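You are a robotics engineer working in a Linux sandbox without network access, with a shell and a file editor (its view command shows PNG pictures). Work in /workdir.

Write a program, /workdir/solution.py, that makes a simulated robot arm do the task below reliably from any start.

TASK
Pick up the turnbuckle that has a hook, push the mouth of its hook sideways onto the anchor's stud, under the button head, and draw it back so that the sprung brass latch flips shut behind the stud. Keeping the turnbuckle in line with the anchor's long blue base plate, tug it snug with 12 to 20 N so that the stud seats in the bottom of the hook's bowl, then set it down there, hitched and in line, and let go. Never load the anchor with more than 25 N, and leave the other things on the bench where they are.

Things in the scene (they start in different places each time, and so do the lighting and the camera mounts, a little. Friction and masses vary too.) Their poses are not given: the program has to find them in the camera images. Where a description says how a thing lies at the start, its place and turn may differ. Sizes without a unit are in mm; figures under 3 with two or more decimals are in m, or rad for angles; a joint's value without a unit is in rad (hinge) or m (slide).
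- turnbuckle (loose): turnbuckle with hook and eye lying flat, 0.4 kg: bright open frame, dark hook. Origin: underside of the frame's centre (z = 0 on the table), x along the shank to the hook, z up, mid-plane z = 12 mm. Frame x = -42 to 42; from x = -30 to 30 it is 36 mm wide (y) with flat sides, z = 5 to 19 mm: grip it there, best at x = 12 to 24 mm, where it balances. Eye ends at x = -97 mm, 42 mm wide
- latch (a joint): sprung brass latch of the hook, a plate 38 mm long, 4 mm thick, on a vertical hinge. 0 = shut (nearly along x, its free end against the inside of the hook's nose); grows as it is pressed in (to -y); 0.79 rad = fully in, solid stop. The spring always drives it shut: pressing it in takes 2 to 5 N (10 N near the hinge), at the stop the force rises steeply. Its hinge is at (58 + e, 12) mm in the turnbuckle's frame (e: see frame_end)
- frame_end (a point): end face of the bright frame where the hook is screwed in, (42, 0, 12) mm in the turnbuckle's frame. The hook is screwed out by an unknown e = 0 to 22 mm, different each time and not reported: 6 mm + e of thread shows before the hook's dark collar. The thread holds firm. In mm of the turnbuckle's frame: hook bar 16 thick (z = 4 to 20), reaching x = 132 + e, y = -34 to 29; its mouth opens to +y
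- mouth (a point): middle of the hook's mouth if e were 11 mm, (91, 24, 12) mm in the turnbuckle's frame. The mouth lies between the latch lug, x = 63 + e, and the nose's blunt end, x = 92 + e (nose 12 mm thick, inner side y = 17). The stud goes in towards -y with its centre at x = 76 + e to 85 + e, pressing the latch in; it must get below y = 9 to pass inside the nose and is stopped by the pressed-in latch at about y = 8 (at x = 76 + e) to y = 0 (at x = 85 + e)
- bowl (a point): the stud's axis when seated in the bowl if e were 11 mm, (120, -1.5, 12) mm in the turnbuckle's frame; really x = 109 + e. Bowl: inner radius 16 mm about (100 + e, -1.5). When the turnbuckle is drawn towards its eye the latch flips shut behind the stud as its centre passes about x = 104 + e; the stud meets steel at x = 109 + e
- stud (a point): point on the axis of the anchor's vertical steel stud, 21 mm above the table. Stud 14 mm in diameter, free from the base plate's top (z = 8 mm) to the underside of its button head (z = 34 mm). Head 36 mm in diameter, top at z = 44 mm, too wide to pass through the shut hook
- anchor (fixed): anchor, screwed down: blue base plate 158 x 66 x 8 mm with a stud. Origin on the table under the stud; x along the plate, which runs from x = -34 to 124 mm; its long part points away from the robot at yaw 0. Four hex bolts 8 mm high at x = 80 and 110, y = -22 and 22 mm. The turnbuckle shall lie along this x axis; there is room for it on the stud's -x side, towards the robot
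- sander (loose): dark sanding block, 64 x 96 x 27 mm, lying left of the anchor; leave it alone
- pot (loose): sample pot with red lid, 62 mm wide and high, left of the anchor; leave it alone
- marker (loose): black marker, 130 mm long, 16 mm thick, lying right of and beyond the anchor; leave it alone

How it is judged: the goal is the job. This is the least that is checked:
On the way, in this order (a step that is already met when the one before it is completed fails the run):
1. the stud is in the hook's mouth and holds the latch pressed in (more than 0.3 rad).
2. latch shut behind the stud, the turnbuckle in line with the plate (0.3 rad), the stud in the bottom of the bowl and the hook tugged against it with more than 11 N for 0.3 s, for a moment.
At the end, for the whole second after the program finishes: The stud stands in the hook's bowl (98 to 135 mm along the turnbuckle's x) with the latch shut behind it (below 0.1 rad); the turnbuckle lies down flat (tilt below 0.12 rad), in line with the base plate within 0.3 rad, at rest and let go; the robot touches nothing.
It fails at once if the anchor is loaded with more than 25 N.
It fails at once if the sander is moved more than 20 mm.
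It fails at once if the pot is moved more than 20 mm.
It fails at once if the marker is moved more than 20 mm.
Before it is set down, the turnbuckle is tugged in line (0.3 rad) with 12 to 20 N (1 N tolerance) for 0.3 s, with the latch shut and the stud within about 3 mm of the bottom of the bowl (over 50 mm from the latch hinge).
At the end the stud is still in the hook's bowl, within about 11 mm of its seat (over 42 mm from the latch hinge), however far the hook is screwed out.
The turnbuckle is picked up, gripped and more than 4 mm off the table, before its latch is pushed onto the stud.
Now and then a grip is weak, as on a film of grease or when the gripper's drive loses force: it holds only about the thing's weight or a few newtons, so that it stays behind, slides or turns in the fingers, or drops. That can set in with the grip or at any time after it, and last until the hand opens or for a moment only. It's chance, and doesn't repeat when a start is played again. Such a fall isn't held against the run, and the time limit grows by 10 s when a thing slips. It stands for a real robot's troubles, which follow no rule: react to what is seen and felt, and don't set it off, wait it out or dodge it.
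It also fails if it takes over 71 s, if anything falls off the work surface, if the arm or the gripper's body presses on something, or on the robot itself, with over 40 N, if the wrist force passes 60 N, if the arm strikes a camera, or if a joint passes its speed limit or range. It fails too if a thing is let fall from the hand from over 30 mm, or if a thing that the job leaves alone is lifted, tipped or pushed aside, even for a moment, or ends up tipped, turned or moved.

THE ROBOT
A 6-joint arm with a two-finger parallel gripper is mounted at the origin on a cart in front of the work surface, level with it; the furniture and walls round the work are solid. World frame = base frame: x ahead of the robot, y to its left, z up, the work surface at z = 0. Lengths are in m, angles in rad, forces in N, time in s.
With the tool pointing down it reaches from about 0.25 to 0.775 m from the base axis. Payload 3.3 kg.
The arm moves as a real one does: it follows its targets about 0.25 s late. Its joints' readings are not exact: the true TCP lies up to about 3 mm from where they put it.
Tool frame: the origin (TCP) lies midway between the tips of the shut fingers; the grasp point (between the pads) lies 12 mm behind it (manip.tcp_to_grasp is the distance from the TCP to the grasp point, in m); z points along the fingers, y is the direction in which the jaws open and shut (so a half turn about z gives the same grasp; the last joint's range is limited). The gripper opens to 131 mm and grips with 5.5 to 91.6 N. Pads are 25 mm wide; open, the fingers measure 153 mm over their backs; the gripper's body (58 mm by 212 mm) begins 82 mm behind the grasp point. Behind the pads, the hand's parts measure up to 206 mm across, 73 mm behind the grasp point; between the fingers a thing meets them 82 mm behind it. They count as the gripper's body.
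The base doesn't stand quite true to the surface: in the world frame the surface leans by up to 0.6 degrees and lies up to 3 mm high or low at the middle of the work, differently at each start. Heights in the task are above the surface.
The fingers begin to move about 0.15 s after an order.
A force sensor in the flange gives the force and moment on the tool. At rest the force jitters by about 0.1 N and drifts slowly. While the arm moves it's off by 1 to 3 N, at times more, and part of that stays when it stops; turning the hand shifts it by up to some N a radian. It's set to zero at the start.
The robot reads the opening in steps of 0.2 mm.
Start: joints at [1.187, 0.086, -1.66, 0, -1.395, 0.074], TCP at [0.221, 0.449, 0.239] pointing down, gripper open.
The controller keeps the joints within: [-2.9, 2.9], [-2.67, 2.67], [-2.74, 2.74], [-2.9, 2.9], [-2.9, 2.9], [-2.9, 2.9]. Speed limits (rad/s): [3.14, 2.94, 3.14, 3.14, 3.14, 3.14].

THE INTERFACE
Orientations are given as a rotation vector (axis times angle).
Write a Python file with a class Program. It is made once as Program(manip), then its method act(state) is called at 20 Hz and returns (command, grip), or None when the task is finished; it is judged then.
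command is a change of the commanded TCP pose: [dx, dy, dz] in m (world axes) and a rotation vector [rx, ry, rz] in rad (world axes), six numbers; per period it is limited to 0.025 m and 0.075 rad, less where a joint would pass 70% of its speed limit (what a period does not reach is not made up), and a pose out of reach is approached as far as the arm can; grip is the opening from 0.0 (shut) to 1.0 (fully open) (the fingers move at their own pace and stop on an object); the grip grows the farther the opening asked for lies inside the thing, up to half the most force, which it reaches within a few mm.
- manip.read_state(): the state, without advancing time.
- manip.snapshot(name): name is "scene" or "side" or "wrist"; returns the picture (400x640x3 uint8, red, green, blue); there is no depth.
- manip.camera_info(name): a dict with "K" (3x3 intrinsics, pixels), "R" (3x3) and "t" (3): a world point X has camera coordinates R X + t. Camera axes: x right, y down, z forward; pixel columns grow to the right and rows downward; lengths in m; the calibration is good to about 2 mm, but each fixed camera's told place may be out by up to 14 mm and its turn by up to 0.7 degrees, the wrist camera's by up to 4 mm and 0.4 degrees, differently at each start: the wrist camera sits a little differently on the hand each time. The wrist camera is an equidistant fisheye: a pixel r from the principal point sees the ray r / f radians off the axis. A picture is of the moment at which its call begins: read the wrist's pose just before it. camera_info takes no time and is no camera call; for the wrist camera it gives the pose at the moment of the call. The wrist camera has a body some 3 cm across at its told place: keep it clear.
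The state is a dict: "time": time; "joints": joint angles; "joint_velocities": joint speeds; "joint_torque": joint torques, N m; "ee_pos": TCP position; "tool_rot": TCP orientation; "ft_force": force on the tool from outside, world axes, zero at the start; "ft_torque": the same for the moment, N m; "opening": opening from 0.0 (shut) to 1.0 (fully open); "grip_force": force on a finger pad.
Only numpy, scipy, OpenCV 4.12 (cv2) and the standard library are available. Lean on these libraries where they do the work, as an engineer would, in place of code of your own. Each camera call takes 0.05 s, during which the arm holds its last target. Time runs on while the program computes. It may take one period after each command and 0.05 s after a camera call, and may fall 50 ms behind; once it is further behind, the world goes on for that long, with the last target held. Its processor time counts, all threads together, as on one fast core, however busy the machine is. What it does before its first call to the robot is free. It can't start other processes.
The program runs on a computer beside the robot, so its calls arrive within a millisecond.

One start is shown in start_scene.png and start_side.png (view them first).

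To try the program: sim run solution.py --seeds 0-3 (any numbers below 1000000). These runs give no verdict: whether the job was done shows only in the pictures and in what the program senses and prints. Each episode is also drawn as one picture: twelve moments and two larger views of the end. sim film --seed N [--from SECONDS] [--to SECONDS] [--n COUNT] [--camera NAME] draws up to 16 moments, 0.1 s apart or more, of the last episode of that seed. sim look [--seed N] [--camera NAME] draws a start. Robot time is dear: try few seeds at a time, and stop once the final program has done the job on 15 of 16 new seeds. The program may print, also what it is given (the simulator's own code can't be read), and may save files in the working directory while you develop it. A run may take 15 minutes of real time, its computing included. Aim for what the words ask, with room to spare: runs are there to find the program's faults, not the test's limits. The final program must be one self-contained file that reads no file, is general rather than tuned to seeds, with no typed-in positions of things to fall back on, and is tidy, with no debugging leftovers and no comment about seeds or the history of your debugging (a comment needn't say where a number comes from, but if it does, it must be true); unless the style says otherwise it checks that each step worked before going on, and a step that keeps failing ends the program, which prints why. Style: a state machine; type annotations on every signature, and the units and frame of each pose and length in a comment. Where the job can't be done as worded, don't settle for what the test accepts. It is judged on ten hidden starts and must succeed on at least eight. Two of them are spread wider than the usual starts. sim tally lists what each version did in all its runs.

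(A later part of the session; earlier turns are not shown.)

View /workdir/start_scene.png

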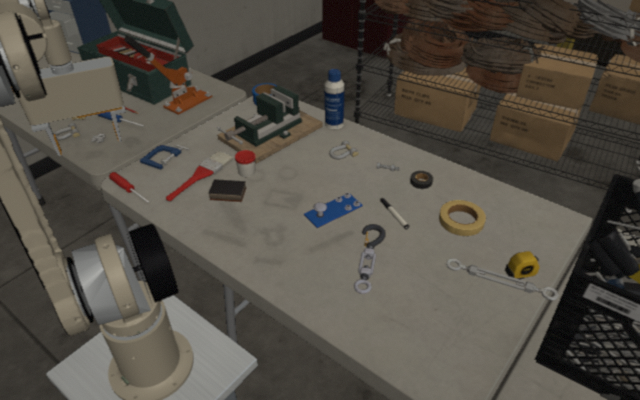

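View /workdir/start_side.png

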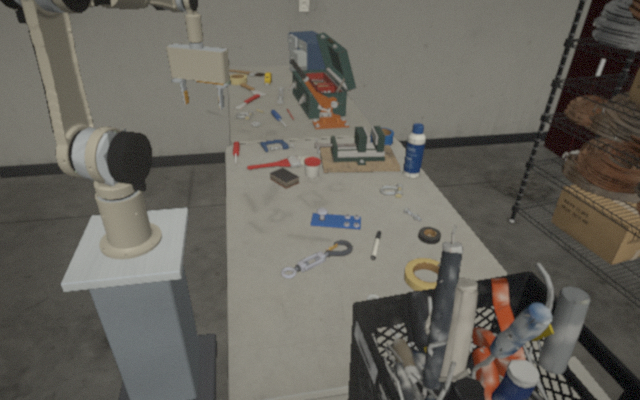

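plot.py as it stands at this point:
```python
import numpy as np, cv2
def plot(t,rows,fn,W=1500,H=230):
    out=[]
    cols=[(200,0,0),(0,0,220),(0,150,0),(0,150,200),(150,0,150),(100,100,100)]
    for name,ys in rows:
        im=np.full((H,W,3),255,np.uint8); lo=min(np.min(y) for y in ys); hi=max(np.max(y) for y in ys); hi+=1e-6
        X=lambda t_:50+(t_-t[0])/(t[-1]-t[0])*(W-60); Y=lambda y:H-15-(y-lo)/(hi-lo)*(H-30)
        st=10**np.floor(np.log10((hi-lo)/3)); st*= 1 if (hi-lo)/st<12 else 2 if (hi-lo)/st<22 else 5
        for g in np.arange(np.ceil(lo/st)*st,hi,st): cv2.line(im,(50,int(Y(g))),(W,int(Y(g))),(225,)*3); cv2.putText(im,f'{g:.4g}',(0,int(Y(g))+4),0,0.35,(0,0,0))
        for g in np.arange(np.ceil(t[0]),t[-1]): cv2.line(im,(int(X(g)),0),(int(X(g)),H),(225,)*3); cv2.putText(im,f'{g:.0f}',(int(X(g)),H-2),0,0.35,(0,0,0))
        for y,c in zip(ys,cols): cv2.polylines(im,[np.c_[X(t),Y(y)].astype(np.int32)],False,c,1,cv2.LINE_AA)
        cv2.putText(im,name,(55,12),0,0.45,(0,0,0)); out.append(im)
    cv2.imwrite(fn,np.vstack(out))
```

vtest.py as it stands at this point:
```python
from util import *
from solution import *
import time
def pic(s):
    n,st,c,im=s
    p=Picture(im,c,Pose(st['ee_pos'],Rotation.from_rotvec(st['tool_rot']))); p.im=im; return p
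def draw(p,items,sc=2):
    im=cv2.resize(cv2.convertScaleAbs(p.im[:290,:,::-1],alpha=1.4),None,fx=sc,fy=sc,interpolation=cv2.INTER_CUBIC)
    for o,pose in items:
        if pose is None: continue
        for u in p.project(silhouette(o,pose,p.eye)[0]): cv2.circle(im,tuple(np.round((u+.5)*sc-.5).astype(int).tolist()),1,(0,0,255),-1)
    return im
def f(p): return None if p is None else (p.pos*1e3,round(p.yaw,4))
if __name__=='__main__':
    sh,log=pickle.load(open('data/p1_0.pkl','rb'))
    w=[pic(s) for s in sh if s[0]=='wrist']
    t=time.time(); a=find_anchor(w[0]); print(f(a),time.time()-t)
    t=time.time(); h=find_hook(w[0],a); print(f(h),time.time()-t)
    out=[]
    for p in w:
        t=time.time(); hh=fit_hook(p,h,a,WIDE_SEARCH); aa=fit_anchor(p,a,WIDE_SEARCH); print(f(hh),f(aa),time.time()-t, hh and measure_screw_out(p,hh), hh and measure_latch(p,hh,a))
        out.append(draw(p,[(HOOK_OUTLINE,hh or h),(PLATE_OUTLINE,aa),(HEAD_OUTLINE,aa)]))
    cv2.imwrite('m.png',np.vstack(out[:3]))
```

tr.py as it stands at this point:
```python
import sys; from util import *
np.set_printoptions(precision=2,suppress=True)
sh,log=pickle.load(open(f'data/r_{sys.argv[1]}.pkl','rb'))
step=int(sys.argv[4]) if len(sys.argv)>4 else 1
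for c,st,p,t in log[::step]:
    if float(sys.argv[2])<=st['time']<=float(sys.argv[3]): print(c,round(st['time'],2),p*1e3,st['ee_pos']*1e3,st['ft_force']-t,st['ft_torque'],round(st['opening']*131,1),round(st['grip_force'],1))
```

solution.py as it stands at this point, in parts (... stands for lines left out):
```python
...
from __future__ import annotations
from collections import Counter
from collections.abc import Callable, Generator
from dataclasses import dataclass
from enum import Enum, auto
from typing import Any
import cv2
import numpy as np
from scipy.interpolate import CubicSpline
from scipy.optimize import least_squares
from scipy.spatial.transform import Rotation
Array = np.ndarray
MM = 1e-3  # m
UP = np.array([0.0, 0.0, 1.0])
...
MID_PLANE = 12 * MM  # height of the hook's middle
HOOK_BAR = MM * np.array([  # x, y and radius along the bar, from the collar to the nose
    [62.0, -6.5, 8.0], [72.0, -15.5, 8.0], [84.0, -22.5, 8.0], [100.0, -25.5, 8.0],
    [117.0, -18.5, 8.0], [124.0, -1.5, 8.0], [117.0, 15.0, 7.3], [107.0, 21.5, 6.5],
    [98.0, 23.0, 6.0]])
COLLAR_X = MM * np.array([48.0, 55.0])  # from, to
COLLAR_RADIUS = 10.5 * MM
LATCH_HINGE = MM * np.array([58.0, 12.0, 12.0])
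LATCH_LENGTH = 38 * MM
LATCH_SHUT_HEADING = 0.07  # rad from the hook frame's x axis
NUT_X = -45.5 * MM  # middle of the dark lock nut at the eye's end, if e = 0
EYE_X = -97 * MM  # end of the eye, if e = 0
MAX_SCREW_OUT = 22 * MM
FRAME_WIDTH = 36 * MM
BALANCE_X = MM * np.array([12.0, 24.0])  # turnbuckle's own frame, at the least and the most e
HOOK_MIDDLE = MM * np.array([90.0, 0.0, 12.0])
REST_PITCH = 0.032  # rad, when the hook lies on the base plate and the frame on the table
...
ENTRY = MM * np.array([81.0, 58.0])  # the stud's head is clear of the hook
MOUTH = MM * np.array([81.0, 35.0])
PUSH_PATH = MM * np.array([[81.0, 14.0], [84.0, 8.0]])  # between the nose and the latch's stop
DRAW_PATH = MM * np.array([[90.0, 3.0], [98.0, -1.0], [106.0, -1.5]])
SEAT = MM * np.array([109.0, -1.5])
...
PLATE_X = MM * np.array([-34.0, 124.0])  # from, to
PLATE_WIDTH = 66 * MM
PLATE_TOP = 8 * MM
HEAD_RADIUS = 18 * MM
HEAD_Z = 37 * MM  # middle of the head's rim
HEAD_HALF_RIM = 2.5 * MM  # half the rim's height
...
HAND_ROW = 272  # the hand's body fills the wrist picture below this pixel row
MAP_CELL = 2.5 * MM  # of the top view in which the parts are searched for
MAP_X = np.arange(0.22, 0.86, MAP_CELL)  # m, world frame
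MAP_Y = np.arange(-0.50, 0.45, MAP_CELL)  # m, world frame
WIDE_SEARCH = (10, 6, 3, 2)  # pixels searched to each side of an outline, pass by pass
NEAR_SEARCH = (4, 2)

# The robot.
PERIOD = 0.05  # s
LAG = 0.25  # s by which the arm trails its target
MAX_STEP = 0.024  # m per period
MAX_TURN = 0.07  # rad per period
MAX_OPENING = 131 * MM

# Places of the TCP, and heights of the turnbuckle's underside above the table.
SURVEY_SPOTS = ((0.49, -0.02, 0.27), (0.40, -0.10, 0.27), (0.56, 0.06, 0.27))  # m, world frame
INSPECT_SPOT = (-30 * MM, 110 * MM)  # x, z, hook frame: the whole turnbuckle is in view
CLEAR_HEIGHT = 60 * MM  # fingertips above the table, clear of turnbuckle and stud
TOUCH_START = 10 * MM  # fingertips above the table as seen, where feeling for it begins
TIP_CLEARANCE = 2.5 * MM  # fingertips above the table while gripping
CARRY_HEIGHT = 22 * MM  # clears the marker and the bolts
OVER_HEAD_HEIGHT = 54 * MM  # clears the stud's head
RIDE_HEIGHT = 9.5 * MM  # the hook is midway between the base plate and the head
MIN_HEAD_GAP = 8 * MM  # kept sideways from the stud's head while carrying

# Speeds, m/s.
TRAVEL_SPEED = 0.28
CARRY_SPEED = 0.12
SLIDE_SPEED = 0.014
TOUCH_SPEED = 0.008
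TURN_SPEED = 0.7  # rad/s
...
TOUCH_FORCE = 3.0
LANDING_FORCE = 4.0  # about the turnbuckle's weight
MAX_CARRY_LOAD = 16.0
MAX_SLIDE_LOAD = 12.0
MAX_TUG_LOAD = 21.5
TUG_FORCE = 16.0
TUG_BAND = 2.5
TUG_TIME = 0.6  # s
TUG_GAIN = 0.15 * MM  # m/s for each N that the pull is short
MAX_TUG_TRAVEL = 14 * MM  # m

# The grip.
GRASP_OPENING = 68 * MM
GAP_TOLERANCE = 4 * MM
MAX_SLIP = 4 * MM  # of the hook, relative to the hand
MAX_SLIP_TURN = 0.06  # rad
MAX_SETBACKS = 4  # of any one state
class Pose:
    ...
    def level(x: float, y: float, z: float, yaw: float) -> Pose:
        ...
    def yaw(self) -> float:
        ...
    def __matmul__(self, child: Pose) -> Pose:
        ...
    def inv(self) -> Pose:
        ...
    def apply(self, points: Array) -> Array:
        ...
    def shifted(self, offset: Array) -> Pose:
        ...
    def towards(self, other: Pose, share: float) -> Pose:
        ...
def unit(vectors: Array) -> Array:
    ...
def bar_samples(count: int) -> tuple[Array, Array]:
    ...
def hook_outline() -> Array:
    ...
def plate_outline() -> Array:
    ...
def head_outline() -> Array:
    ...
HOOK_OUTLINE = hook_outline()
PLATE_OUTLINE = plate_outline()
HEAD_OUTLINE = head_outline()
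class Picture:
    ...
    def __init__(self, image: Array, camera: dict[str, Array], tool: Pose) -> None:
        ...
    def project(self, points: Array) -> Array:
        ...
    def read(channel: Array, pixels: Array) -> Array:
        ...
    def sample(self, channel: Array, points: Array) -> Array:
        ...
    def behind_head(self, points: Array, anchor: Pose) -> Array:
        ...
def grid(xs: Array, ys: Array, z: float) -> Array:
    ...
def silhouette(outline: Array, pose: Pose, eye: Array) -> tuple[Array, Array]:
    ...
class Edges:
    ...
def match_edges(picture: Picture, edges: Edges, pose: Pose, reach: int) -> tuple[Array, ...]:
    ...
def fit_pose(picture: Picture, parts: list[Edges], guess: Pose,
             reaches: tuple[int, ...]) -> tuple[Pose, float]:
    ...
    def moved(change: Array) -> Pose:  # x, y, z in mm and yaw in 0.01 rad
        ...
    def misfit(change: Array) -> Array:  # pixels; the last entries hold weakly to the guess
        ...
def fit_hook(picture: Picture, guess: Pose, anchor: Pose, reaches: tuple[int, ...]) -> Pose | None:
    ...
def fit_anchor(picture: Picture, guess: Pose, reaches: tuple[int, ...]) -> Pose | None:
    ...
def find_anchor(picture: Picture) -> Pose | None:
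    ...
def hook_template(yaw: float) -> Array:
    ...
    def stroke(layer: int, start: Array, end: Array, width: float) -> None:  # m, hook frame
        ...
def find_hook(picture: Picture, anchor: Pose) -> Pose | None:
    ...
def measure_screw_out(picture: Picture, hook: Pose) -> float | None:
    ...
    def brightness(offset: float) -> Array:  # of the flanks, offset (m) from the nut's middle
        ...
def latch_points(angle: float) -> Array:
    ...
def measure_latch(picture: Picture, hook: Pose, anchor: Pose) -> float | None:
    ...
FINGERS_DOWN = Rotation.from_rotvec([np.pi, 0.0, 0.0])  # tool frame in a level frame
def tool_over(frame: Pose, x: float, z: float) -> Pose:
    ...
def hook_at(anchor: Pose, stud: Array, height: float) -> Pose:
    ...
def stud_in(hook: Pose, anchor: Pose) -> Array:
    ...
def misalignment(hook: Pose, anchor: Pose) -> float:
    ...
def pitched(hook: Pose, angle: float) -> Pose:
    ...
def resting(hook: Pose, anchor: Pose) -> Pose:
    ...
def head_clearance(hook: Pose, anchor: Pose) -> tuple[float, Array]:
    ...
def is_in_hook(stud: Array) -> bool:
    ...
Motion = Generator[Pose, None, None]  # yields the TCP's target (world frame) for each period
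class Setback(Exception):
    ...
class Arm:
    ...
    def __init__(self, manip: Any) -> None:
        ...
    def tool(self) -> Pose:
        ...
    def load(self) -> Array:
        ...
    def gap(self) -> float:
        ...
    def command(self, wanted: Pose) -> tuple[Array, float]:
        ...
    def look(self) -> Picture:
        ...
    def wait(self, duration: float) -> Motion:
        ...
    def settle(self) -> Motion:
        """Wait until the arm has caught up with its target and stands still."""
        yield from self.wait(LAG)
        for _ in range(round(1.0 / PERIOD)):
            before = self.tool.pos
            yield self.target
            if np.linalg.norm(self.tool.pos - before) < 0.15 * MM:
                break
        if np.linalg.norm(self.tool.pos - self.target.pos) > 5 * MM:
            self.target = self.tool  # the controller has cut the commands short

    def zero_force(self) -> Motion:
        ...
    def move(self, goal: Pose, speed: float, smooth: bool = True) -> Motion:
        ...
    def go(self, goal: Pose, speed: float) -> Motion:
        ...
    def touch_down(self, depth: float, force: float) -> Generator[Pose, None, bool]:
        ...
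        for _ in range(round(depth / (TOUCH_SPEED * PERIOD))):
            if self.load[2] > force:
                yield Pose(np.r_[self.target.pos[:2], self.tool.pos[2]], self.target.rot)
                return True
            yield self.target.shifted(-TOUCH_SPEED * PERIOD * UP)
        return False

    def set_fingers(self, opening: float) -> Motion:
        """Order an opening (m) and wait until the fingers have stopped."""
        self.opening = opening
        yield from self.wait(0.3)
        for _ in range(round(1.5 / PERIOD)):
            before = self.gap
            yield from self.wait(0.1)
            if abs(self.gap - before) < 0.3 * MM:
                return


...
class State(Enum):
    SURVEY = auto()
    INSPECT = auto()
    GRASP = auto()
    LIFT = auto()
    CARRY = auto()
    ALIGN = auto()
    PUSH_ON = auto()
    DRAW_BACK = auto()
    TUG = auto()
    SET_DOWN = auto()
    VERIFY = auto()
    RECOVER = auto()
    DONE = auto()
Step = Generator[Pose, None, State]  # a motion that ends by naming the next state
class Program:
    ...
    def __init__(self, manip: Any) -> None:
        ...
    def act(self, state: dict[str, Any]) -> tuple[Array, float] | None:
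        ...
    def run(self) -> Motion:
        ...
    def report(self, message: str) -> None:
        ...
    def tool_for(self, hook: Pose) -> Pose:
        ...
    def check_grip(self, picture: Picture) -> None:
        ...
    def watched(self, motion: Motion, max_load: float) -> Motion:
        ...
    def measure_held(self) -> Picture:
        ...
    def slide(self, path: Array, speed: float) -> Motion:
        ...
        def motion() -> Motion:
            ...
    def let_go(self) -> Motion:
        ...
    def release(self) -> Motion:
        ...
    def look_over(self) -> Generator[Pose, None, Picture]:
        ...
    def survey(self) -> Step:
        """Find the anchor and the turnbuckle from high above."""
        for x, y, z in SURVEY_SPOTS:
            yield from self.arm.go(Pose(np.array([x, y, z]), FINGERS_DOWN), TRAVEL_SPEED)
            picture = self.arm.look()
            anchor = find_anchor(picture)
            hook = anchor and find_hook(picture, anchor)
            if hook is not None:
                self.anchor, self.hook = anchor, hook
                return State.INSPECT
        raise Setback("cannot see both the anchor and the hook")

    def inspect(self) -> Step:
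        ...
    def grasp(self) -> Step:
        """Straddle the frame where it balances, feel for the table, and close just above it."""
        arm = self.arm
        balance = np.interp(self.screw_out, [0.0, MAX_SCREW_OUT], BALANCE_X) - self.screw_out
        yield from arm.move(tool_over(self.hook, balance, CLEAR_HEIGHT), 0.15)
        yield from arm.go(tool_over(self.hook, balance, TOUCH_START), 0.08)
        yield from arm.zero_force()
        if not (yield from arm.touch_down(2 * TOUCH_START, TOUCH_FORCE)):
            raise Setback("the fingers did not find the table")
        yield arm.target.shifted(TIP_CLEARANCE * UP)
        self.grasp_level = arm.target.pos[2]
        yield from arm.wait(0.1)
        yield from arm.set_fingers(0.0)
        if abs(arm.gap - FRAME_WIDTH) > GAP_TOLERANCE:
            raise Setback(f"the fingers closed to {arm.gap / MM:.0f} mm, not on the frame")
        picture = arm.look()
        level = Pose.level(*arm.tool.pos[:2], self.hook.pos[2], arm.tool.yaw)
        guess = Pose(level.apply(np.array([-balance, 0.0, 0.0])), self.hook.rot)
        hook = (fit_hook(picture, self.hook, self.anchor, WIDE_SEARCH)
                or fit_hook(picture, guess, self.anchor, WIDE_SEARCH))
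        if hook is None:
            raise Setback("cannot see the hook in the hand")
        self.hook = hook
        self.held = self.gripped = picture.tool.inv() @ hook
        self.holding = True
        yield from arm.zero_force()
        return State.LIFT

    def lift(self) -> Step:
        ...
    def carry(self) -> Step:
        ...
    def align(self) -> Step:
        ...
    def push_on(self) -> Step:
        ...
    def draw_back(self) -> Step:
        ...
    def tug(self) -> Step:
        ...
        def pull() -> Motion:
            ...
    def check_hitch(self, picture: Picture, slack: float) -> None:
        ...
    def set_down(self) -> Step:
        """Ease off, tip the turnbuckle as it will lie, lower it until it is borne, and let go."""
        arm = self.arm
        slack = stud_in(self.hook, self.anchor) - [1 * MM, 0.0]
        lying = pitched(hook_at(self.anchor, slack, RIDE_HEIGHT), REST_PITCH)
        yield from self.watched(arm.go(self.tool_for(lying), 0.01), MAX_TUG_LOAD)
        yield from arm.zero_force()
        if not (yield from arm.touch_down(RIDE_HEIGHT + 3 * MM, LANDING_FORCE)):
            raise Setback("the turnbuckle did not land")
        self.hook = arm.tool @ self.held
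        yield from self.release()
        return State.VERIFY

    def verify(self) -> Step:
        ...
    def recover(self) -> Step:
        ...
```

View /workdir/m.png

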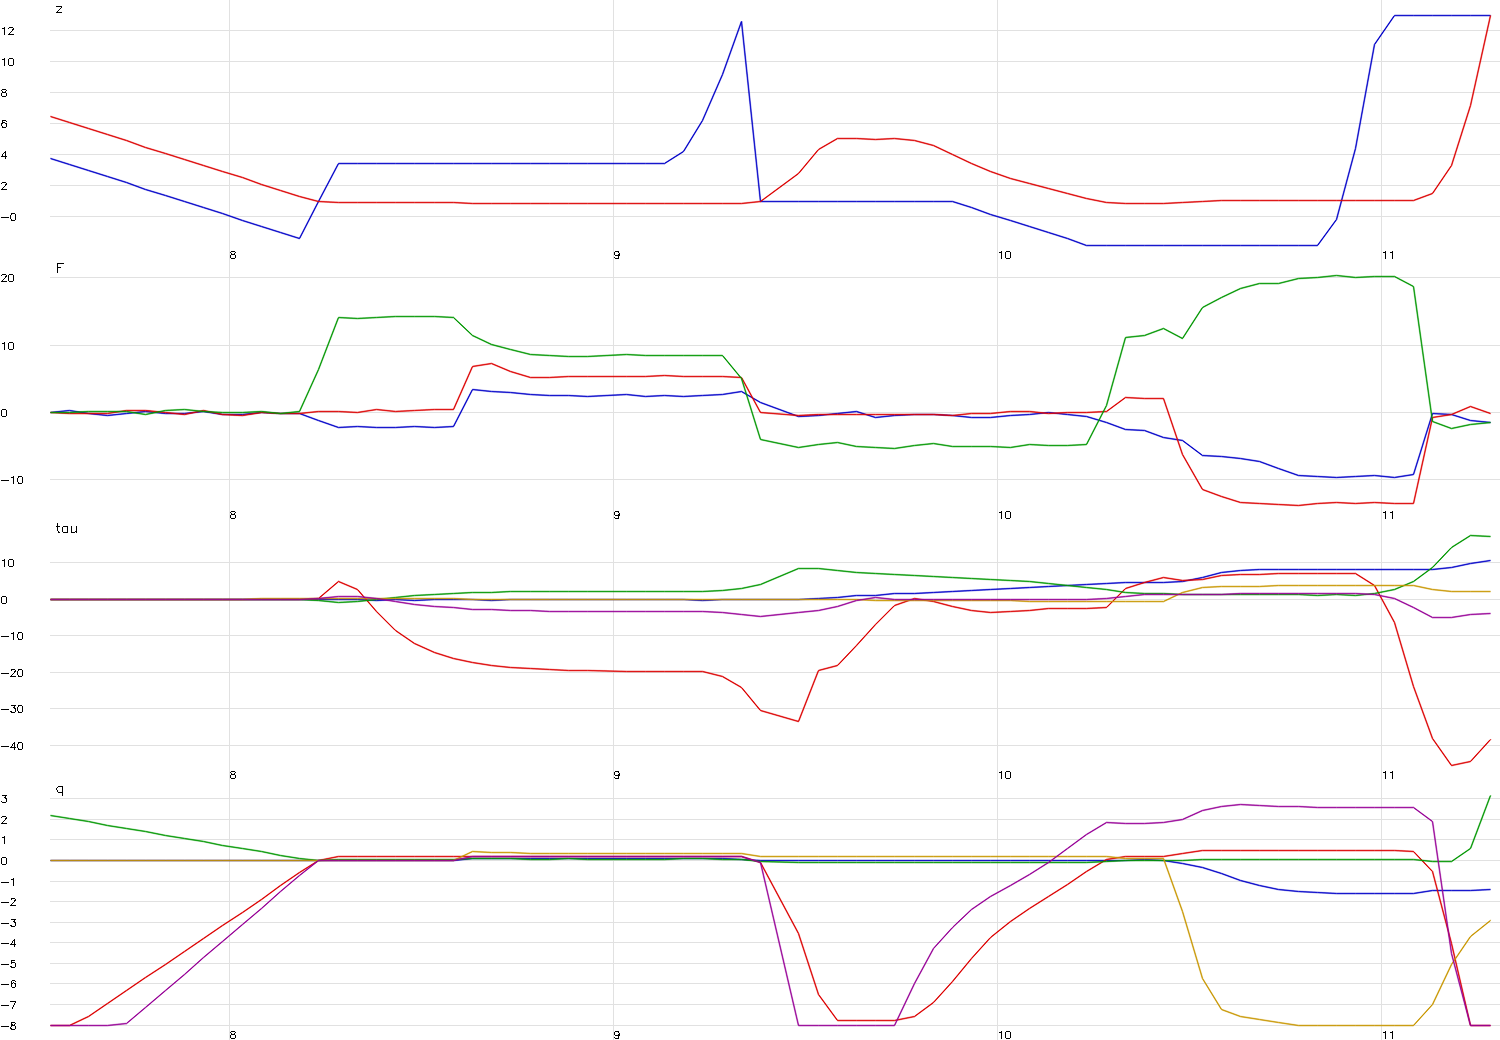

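```bash
cd /workdir; python3 - <<'E'
s=open('solution.py').read()
def rep(a,b):
    global s
    assert s.count(a)==1,(s.count(a),a); s=s.replace(a,b)
rep('''        """Wait until the arm has caught up with its target and stands still."""
        yield from self.wait(LAG)
        for _ in range(round(1.0 / PERIOD)):
            before = self.tool.pos
            yield self.target
            if np.linalg.norm(self.tool.pos - before) < 0.15 * MM:
                break
''','''        """Wait until the arm stands still at its target; a joint that reverses sticks a while."""
        for _ in range(round(1.0 / PERIOD)):
            before = self.tool.pos
            yield self.target
            if (np.linalg.norm(self.tool.pos - before) < 0.2 * MM
                    and np.linalg.norm(self.tool.pos - self.target.pos) < 1.2 * MM):
                return
''')
rep('''    def set_fingers(self''','''    def back_off(self, direction: Array, clearance: float) -> Motion:
        """Leave a contact that pushes along a direction, and stop a clearance (m) away from it."""
        goal = Pose(self.tool.pos + clearance * direction, self.target.rot)
        for lead in np.linspace(0.0, MAX_STICTION, 12):
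            if self.load @ direction < TOUCH_FORCE:
                break
            yield goal.shifted(lead * direction)
        yield goal
        yield from self.settle()

    def set_fingers(self''')
rep('''        yield arm.target.shifted(TIP_CLEARANCE * UP)
        self.grasp_level = arm.target.pos[2]
        yield from arm.wait(0.1)
''','''        yield from arm.back_off(UP, TIP_CLEARANCE)
        self.grasp_level = arm.tool.pos[2]
''')
rep('''        self.holding = True
        yield from arm.zero_force()
''','''        self.holding = True
''')
rep("TIP_CLEARANCE = 2.5 * MM","TIP_CLEARANCE = 3 * MM")
rep("MAX_OPENING = 131 * MM\n","MAX_OPENING = 131 * MM\nMAX_STICTION = 6 * MM  # most by which the target must lead to free a joint in contact\n")
rep('''        slack = stud_in(self.hook, self.anchor) - [1 * MM, 0.0]
        lying = pitched(hook_at(self.anchor, slack, RIDE_HEIGHT), REST_PITCH)
        yield from self.watched(arm.go(self.tool_for(lying), 0.01), MAX_TUG_LOAD)
''','''        yield from arm.back_off(self.anchor.rot.apply([1.0, 0.0, 0.0]), 1.5 * MM)
        lying = pitched(hook_at(self.anchor, DRAW_PATH[-1], RIDE_HEIGHT), REST_PITCH)
        yield from self.watched(arm.go(self.tool_for(lying), 0.01), MAX_SLIDE_LOAD)
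''')
rep('''                self.anchor, self.hook = anchor, hook
''','''                self.anchor, self.hook = anchor, hook
''')
open('solution.py','w').write(s)
E
cat solution.py shim.py > dev.py; sim run dev.py --seeds 0
cat > pl.py <<'E'
import sys; from plot import *; import pickle
from scipy.spatial.transform import Rotation as Ro
sh,L=pickle.load(open(f'data/r_{sys.argv[1]}.pkl','rb')); L=[l for l in L if float(sys.argv[2])<l[1]['time']<float(sys.argv[3])]
ap,ar=sh[-1][5]; R=Ro.from_rotvec(ar).as_matrix()
t=np.array([l[1]['time'] for l in L]); P=(np.array([l[2] for l in L])-ap)@R*1e3; E=(np.array([l[1]['ee_pos'] for l in L])-ap)@R*1e3; F=np.array([l[1]['ft_force']-l[3] for l in L])@R
lag=np.array([np.interp(t-.27,t,P[:,i]) for i in range(3)]).T
G=np.array([l[1]['grip_force'] for l in L])
plot(t,[('xyz'[i],[P[:,i],E[:,i]]) for i in range(3)]+[('err',list((E-lag).clip(-6,6).T)),('F',list(F.T)),('grip',[G])],'m.png',H=200)
E
```

```text
seed 0: stopped at 33.75 s: the program stopped with an error, or used up its computing time (33.75 s, 0.25 s of it while the program computed)
  peaks (forces smoothed over 0.04 s; joint_speed as a share of its limit): {'wrist_N': 16.28, 'joint_speed': 0.31}
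  printed:
    Exception ignored in: <_io.BufferedWriter name='data/r_1.pkl'>
    Traceback (most recent call last):
      File "/workdir/dev.py", line 954, in act
        pickle.dump((s.shots,s.log),open(f'data/r_{k}.pkl','wb'))
    OSError: [Errno 27] File too large
    Traceback (most recent call last):
      File "/workdir/dev.py", line 954, in act
        pickle.dump((s.shots,s.log),open(f'data/r_{k}.pkl','wb'))
        ~~~~~~~~~~~^^^^^^^^^^^^^^^^^^^^^^^^^^^^^^^^^^^^^^^^^^^^^^
    OSError: [Errno 27] File too large
      2.6 s  SURVEY done stud [-52.1 268.2] dz -0.3 yaw -0.430 anchor [572.  140.6  -2.3] 0.209 tcpz 270.5 F [ 4.3 -3.9 -0.1]
      4.8 s  INSPECT done stud [-49.7 267.6] dz 1.7 yaw -0.427 anchor [572.  140.6  -2.3] 0.209 tcpz 108.3 F [ 4.6 -6.8 -0. ] e 5.0
      9.3 s  GRASP done stud [-48.9 268.9] dz 2.8 yaw -0.424 anchor [572.  140.6  -2.3] 0.209 tcpz 3.7 F [ 0.  -0.2 -5.4] held [81.   0.9 -8.8] -0.003
     10.3 s  LIFT done stud [-49.7 268.7] dz 24.8 yaw -0.424 anchor [572.  140.6  -2.3] 0.209 tcpz 25.6 F [ 0.1 -0.3 -5.3] held [81.   0.9 -8.9] -0.003
     12.9 s  CARRY done stud [80.4 58.5] dz 22.5 yaw 0.205 anchor [572.  140.6  -2.3] 0.209 tcpz 23.3 F [-0.7  3.2 -5.2] held [81.   0.9 -8.8] -0.002
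     14.6 s  ALIGN done stud [80.6 57.3] dz 9.3 yaw 0.207 anchor [572.7 137.3  -0.2] 0.210 tcpz 12.0 F [-0.1  0.   0.1] held [81.   0.9 -8.8] -0.001
     18.8 s  PUSH_ON done stud [84.9  7.4] dz 8.9 yaw 0.211 anchor [573.8 136.1   0.7] 0.213 tcpz 12.9 F [-0.4 -4.  -0.7] held [81.   1.  -8.8] -0.003
     21.4 s  DRAW_BACK done stud [105.9  -1.7] dz 10.2 yaw 0.210 anchor [574.3 136.3   0.9] 0.212 tcpz 14.0 F [ 0.2 -0.1 -0.1] held [81.1  0.9 -9.1] -0.003
     28.9 s  tugged snug with 14.5 N
     28.9 s  TUG done stud [109.4  -1.7] dz 11.9 yaw 0.212 anchor [574.3 136.4   0.7] 0.213 tcpz 15.3 F [14.2  2.1 -3. ] held [81.1  0.9 -8.6] -0.004
     32.5 s  SET_DOWN done stud [105.8  -1.7] dz 5.4 yaw 0.211 anchor [574.3 136.4   0.7] 0.213 tcpz 36.9 F [-0.3  0.1  5. ]
     33.7 s  the turnbuckle lies hitched and in line
     33.7 s  VERIFY done stud [106.3  -1.9] dz 4.3 yaw 0.207 anchor [574.8 137.4  -0.1] 0.212 tcpz 113.1 F [0.3 0.2 4.5]
    saved 1
seed 0 drawn, picture: /workdir/pics/film_5_0.png
1 run
```

View /workdir/pics/film_5_0.png

```bash
cd /workdir; ls -la data; wc -l solution.py; rm data/r_1.pkl; python3 - <<'E'
s=open('shim.py').read()
s=s.replace("pickle.dump((s.shots,s.log),open(f'data/r_{k}.pkl','wb'))","""meta=[x[:3]+(None,)+x[4:] for x in s.shots]; pickle.dump((meta,s.log),open(f'data/r_{k}.pkl','wb'))
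            for j in range(0,len(s.shots),20): pickle.dump([x[3][:280] for x in s.shots[j:j+20]],open(f'data/i_{k}_{j//20:02d}.pkl','wb'))""")
open('shim.py','w').write(s)
E
sed -i 's/^TUG_GAIN = 0.15/TUG_GAIN = 0.3/' solution.py; cat solution.py shim.py > dev.py; sim run dev.py --seeds 1; python3 pl.py 1 12.5 33
```

View /workdir/m.png

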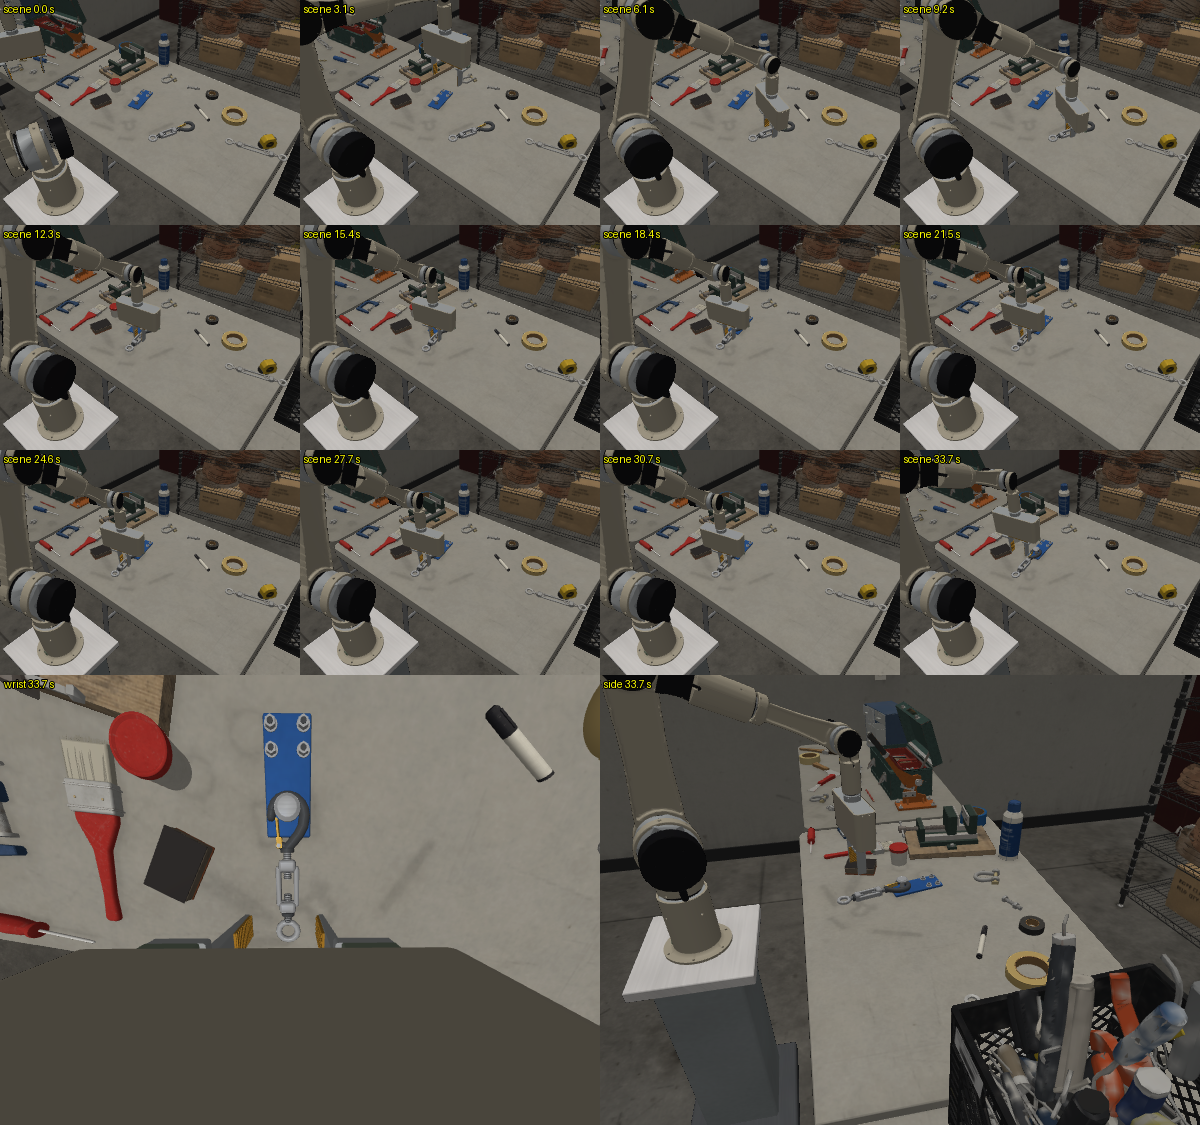

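```text
total 82144
drwxr-xr-x 2 agent agent     4096 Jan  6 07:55 .
drwxr-xr-x 4 agent agent     4096 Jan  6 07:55 ..
-rw-r--r-- 1 agent agent  6235564 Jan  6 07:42 p1_0.pkl
-rw-r--r-- 1 agent agent   343375 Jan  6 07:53 p2.pkl
-rw-r--r-- 1 agent agent 10414432 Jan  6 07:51 r_0.pkl
-rw-r--r-- 1 agent agent 67108864 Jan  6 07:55 r_1.pkl
923 solution.py
seed 1: ran (33.35 s, 0.25 s of it while the program computed)
  peaks (forces smoothed over 0.04 s; joint_speed as a share of its limit): {'wrist_N': 17.33, 'joint_speed': 0.31}
  printed:
      2.6 s  SURVEY done stud [ 45.5 345.9] dz 5.8 yaw -0.075 anchor [618.4 142.4 -11.2] 0.278 tcpz 270.5 F [-4.4  0.2 -0.3]
      5.2 s  INSPECT done stud [ 46.1 344.2] dz 7.7 yaw -0.079 anchor [618.4 142.4 -11.2] 0.278 tcpz 105.5 F [-4.4  0.3  0.3] e 17.5
      9.7 s  GRASP done stud [ 44.1 341. ] dz 8.4 yaw -0.085 anchor [618.4 142.4 -11.2] 0.278 tcpz 1.8 F [-0.1 -0.3 -3.9] held [86.8 -2.3 -7.5] 0.005
     10.6 s  LIFT done stud [ 43.1 341.1] dz 30.4 yaw -0.085 anchor [618.4 142.4 -11.2] 0.278 tcpz 23.7 F [ 0.2 -0.1 -4.6] held [86.8 -2.3 -7.4] 0.006
     13.8 s  CARRY done stud [80.6 59.5] dz 22.7 yaw 0.276 anchor [618.4 142.4 -11.2] 0.278 tcpz 15.9 F [ 1.2 -0.9 -4.2] held [86.8 -2.3 -7.4] 0.005
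     16.5 s  ALIGN done stud [81.1 57.9] dz 9.4 yaw 0.276 anchor [617.2 138.5  -5.4] 0.276 tcpz 8.9 F [-0.1  0.   0. ] held [86.8 -2.2 -7.4] 0.005
     20.7 s  PUSH_ON done stud [84.2  7.4] dz 9.1 yaw 0.276 anchor [618.3 137.3  -4.2] 0.279 tcpz 9.2 F [ 0.2 -4.3  0.4] held [86.7 -2.2 -7.8] 0.006
     23.2 s  DRAW_BACK done stud [106.4  -1.5] dz 9.9 yaw 0.277 anchor [619.1 137.6  -3.9] 0.279 tcpz 10.2 F [0.4 0.  0.2] held [86.8 -2.2 -7.8] 0.004
     27.4 s  tugged snug with 14.8 N
     27.4 s  TUG done stud [109.3  -1.5] dz 11.5 yaw 0.278 anchor [618.6 137.5  -4.1] 0.280 tcpz 11.5 F [14.3  3.7 -2.9] held [86.9 -2.3 -6.9] 0.003
     30.9 s  SET_DOWN done stud [105.7  -2.1] dz 6.2 yaw 0.282 anchor [618.6 137.5  -4.1] 0.280 tcpz 28.9 F [ 0.  -0.5  4.6]
     32.0 s  the turnbuckle lies hitched and in line
     32.0 s  VERIFY done stud [106.7  -2.4] dz 4.9 yaw 0.279 anchor [619.8 138.2  -5.1] 0.281 tcpz 108.9 F [ 0.3 -0.   4.1]
    saved 1
seed 1 drawn, picture: /workdir/pics/film_6_1.png
1 run
```

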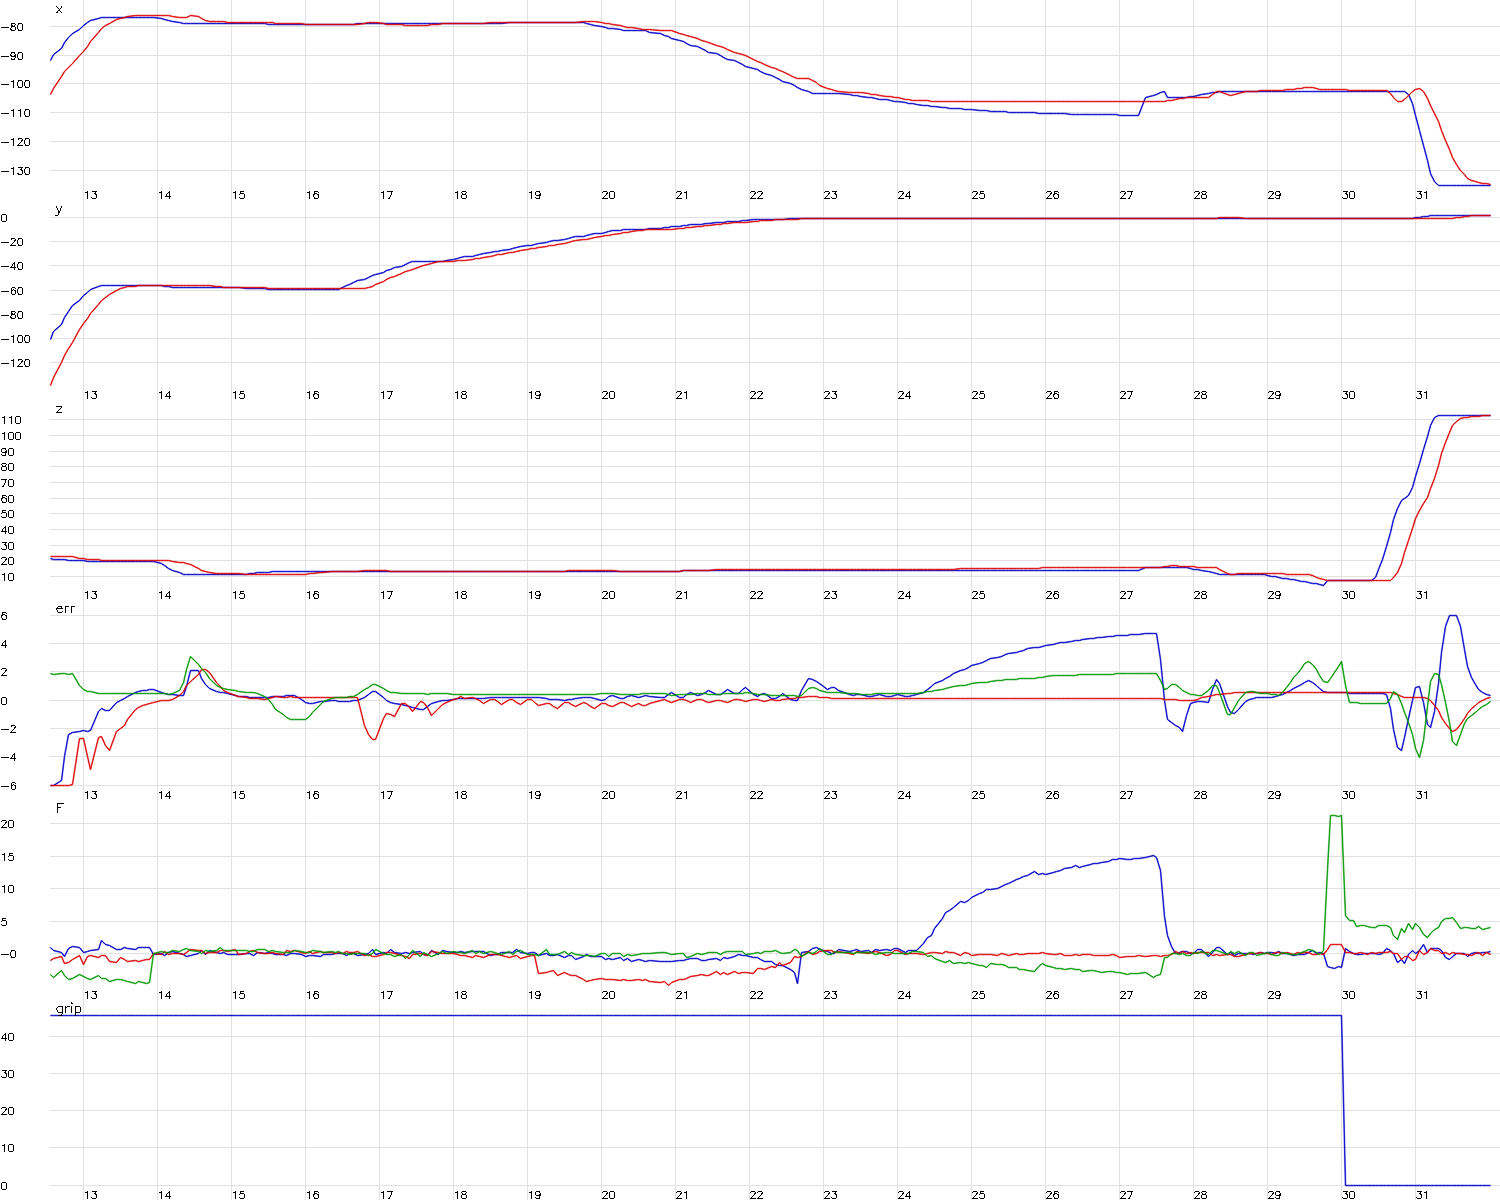

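```bash
cd /workdir; cat > load.py <<'E'
import glob
from vtest import *
def P(t): return t and Pose(t[0],Rotation.from_rotvec(t[1]))
def load(k):
    sh,log=pickle.load(open(f'data/r_{k}.pkl','rb'))
    ims=[im for fn in sorted(glob.glob(f'data/i_{k}_*')) for im in pickle.load(open(fn,'rb'))]
    return [(s[0],pic((0,s[1],s[2],im)),P(s[4]),P(s[5]),P(s[6]),s[1]['time']) for s,im in zip(sh,ims)]
E
cat > res.py <<'E'
from load import *
S=load(1); out=[]; seen=set()
for i,(st,p,h,a,held,t) in enumerate(S):
    if st in('SURVEY',): continue
    g=p.tool@held if held and st!='VERIFY' else h
    pts,_=silhouette(HOOK_OUTLINE,g,p.eye); o=HOOK_OUTLINE[~p.behind_head(pts,a)]
    hh,sh=fit_pose(p,[Edges(o,p.darkness,0.06)],g,WIDE_SEARCH)
    aa,sa=fit_pose(p,[Edges(PLATE_OUTLINE,p.blueness,0.12),Edges(HEAD_OUTLINE,-p.blueness,0.12)],a,WIDE_SEARCH)
    if i%3==0: print(st,round(t,1),len(o),round(sh,2),round(sa,2),f(aa),measure_latch(p,hh,aa))
    last=i+1==len(S) or S[i+1][0]!=st
    if last and st in('GRASP','ALIGN','PUSH_ON','DRAW_BACK','TUG','VERIFY'): out.append(draw(p,[(HOOK_OUTLINE,hh),(PLATE_OUTLINE,aa),(HEAD_OUTLINE,aa)],3)[:660,330:1000] if st=='ALIGN' else draw(p,[(HOOK_OUTLINE,hh),(PLATE_OUTLINE,aa),(HEAD_OUTLINE,aa)],3)[:660,500:1170])
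    if last and st=='LIFT':
        pt,ac,fo,hit=match_edges(p,Edges(HOOK_OUTLINE,p.darkness,0.06),hh,3); r=np.sum((fo-p.project(hh.apply(pt)))*ac,1); print(np.round(r[:88].reshape(-1,2).T,1),r[88:])
cv2.imwrite('m.png',np.vstack([np.hstack(out[:3]),np.hstack(out[3:])]))
E
python3 res.py
```

View /workdir/m.png

```text
LIFT 9.9 94 0.96 0.0 (array([618.428 , 142.3611, -11.174 ]), 0.2776) -0.02000000000000006
LIFT 10.6 94 0.97 0.0 (array([618.428 , 142.3611, -11.174 ]), 0.2776) -0.02000000000000006
[[ 0.2  0.2 -0.3 -0.4 -0.6 -0.4  0.1 -0.4 -0.6 -0.1  0.4  0.6 -0.2 -0.6 -0.5  0.   0.4  0.3  0.7  0.9  0.3  0.2  0.2 -0.4  0.1 -0.1 -0.4 -0.  -0.  -0.2  0.5  0.5  0.6  1.1  0.8  0.5  1.1  0.9 -0.1
   0.6  0.2 -0.9 -0.5  0.1]
 [-1.7 -0.7 -0.6 -0.4 -0.4 -0.5 -0.3 -0.1  0.3  0.2 -0.1  0.3  0.5  1.2  0.8  0.7 -0.1 -0.  -0.1 -0.3  0.2 -0.3 -0.   0.4  0.3 -0.   0.1  0.1  0.2  0.4  0.2  0.4  0.5  0.1 -0.3  0.2  0.2 -0.2  0.1
   0.2  0.5  0.9  0.9  0.2]] [ 0.1052 -0.0769 -0.0999 -0.435   0.245  -0.2841]
CARRY 11.3 94 0.93 1.0 (array([616.9439, 128.4233,   7.6724]), 0.2737) -0.02000000000000006
CARRY 12.1 94 0.96 0.64 (array([615.7105, 143.0324,  -4.8455]), 0.2669) -0.02000000000000006
CARRY 12.8 94 0.96 0.6 (array([616.1527, 140.7997,  -6.7182]), 0.2739) -0.02000000000000006
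CARRY 13.6 94 0.95 0.64 (array([617.2095, 138.3632,  -5.3746]), 0.2748) -0.02000000000000006
ALIGN 14.4 94 0.94 0.63 (array([617.1364, 138.8084,  -6.0868]), 0.2723) -0.010000000000000064
ALIGN 15.1 94 0.96 0.63 (array([617.1228, 138.4742,  -5.3343]), 0.2759) -0.02000000000000006
ALIGN 15.8 94 0.96 0.62 (array([617.111 , 138.402 ,  -5.1744]), 0.2761) -0.02000000000000006
PUSH_ON 16.7 94 0.96 0.66 (array([617.15  , 138.5293,  -5.4109]), 0.2759) -0.02000000000000006
PUSH_ON 17.4 94 0.96 0.76 (array([617.5495, 138.063 ,  -5.1473]), 0.2756) -0.010000000000000064
PUSH_ON 18.1 88 0.95 0.79 (array([617.836 , 137.8282,  -5.0596]), 0.2781) -0.010000000000000064
PUSH_ON 18.9 86 0.94 0.73 (array([617.9791, 137.5309,  -4.7671]), 0.2787) None
PUSH_ON 19.6 84 0.99 0.66 (array([618.1549, 137.3887,  -4.5909]), 0.2802) None
PUSH_ON 20.4 79 1.0 0.67 (array([618.1866, 137.176 ,  -4.2463]), 0.2796) None
DRAW_BACK 20.9 75 1.0 0.67 (array([618.3063, 137.1232,  -3.951 ]), 0.28) None
DRAW_BACK 21.7 65 0.97 0.71 (array([618.5514, 137.4262,  -4.4957]), 0.2789) None
DRAW_BACK 22.4 58 0.93 0.52 (array([618.904 , 137.4197,  -3.942 ]), 0.2809) 0.5299999999999996
DRAW_BACK 23.2 63 0.95 0.5 (array([619.0931, 137.596 ,  -3.8503]), 0.2801) -0.010000000000000064
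TUG 23.8 56 0.93 0.55 (array([619.3161, 137.6881,  -3.6722]), 0.2792) -0.02000000000000006
TUG 24.5 55 0.95 0.56 (array([618.5046, 137.4832,  -3.9642]), 0.2797) -0.010000000000000064
TUG 25.2 55 0.93 0.56 (array([618.5703, 137.4499,  -4.0361]), 0.2809) -0.010000000000000064
TUG 26.0 55 0.95 0.56 (array([618.5859, 137.469 ,  -4.0528]), 0.2812) -0.010000000000000064
TUG 26.8 55 0.95 0.55 (array([618.5855, 137.5058,  -4.1067]), 0.2804) -0.010000000000000064
TUG 27.4 55 0.95 0.58 (array([618.6491, 137.531 ,  -4.119 ]), 0.2801) -0.010000000000000064
SET_DOWN 28.6 57 0.91 0.56 (array([619.3847, 137.6681,  -3.8829]), 0.2794) -0.010000000000000064
```

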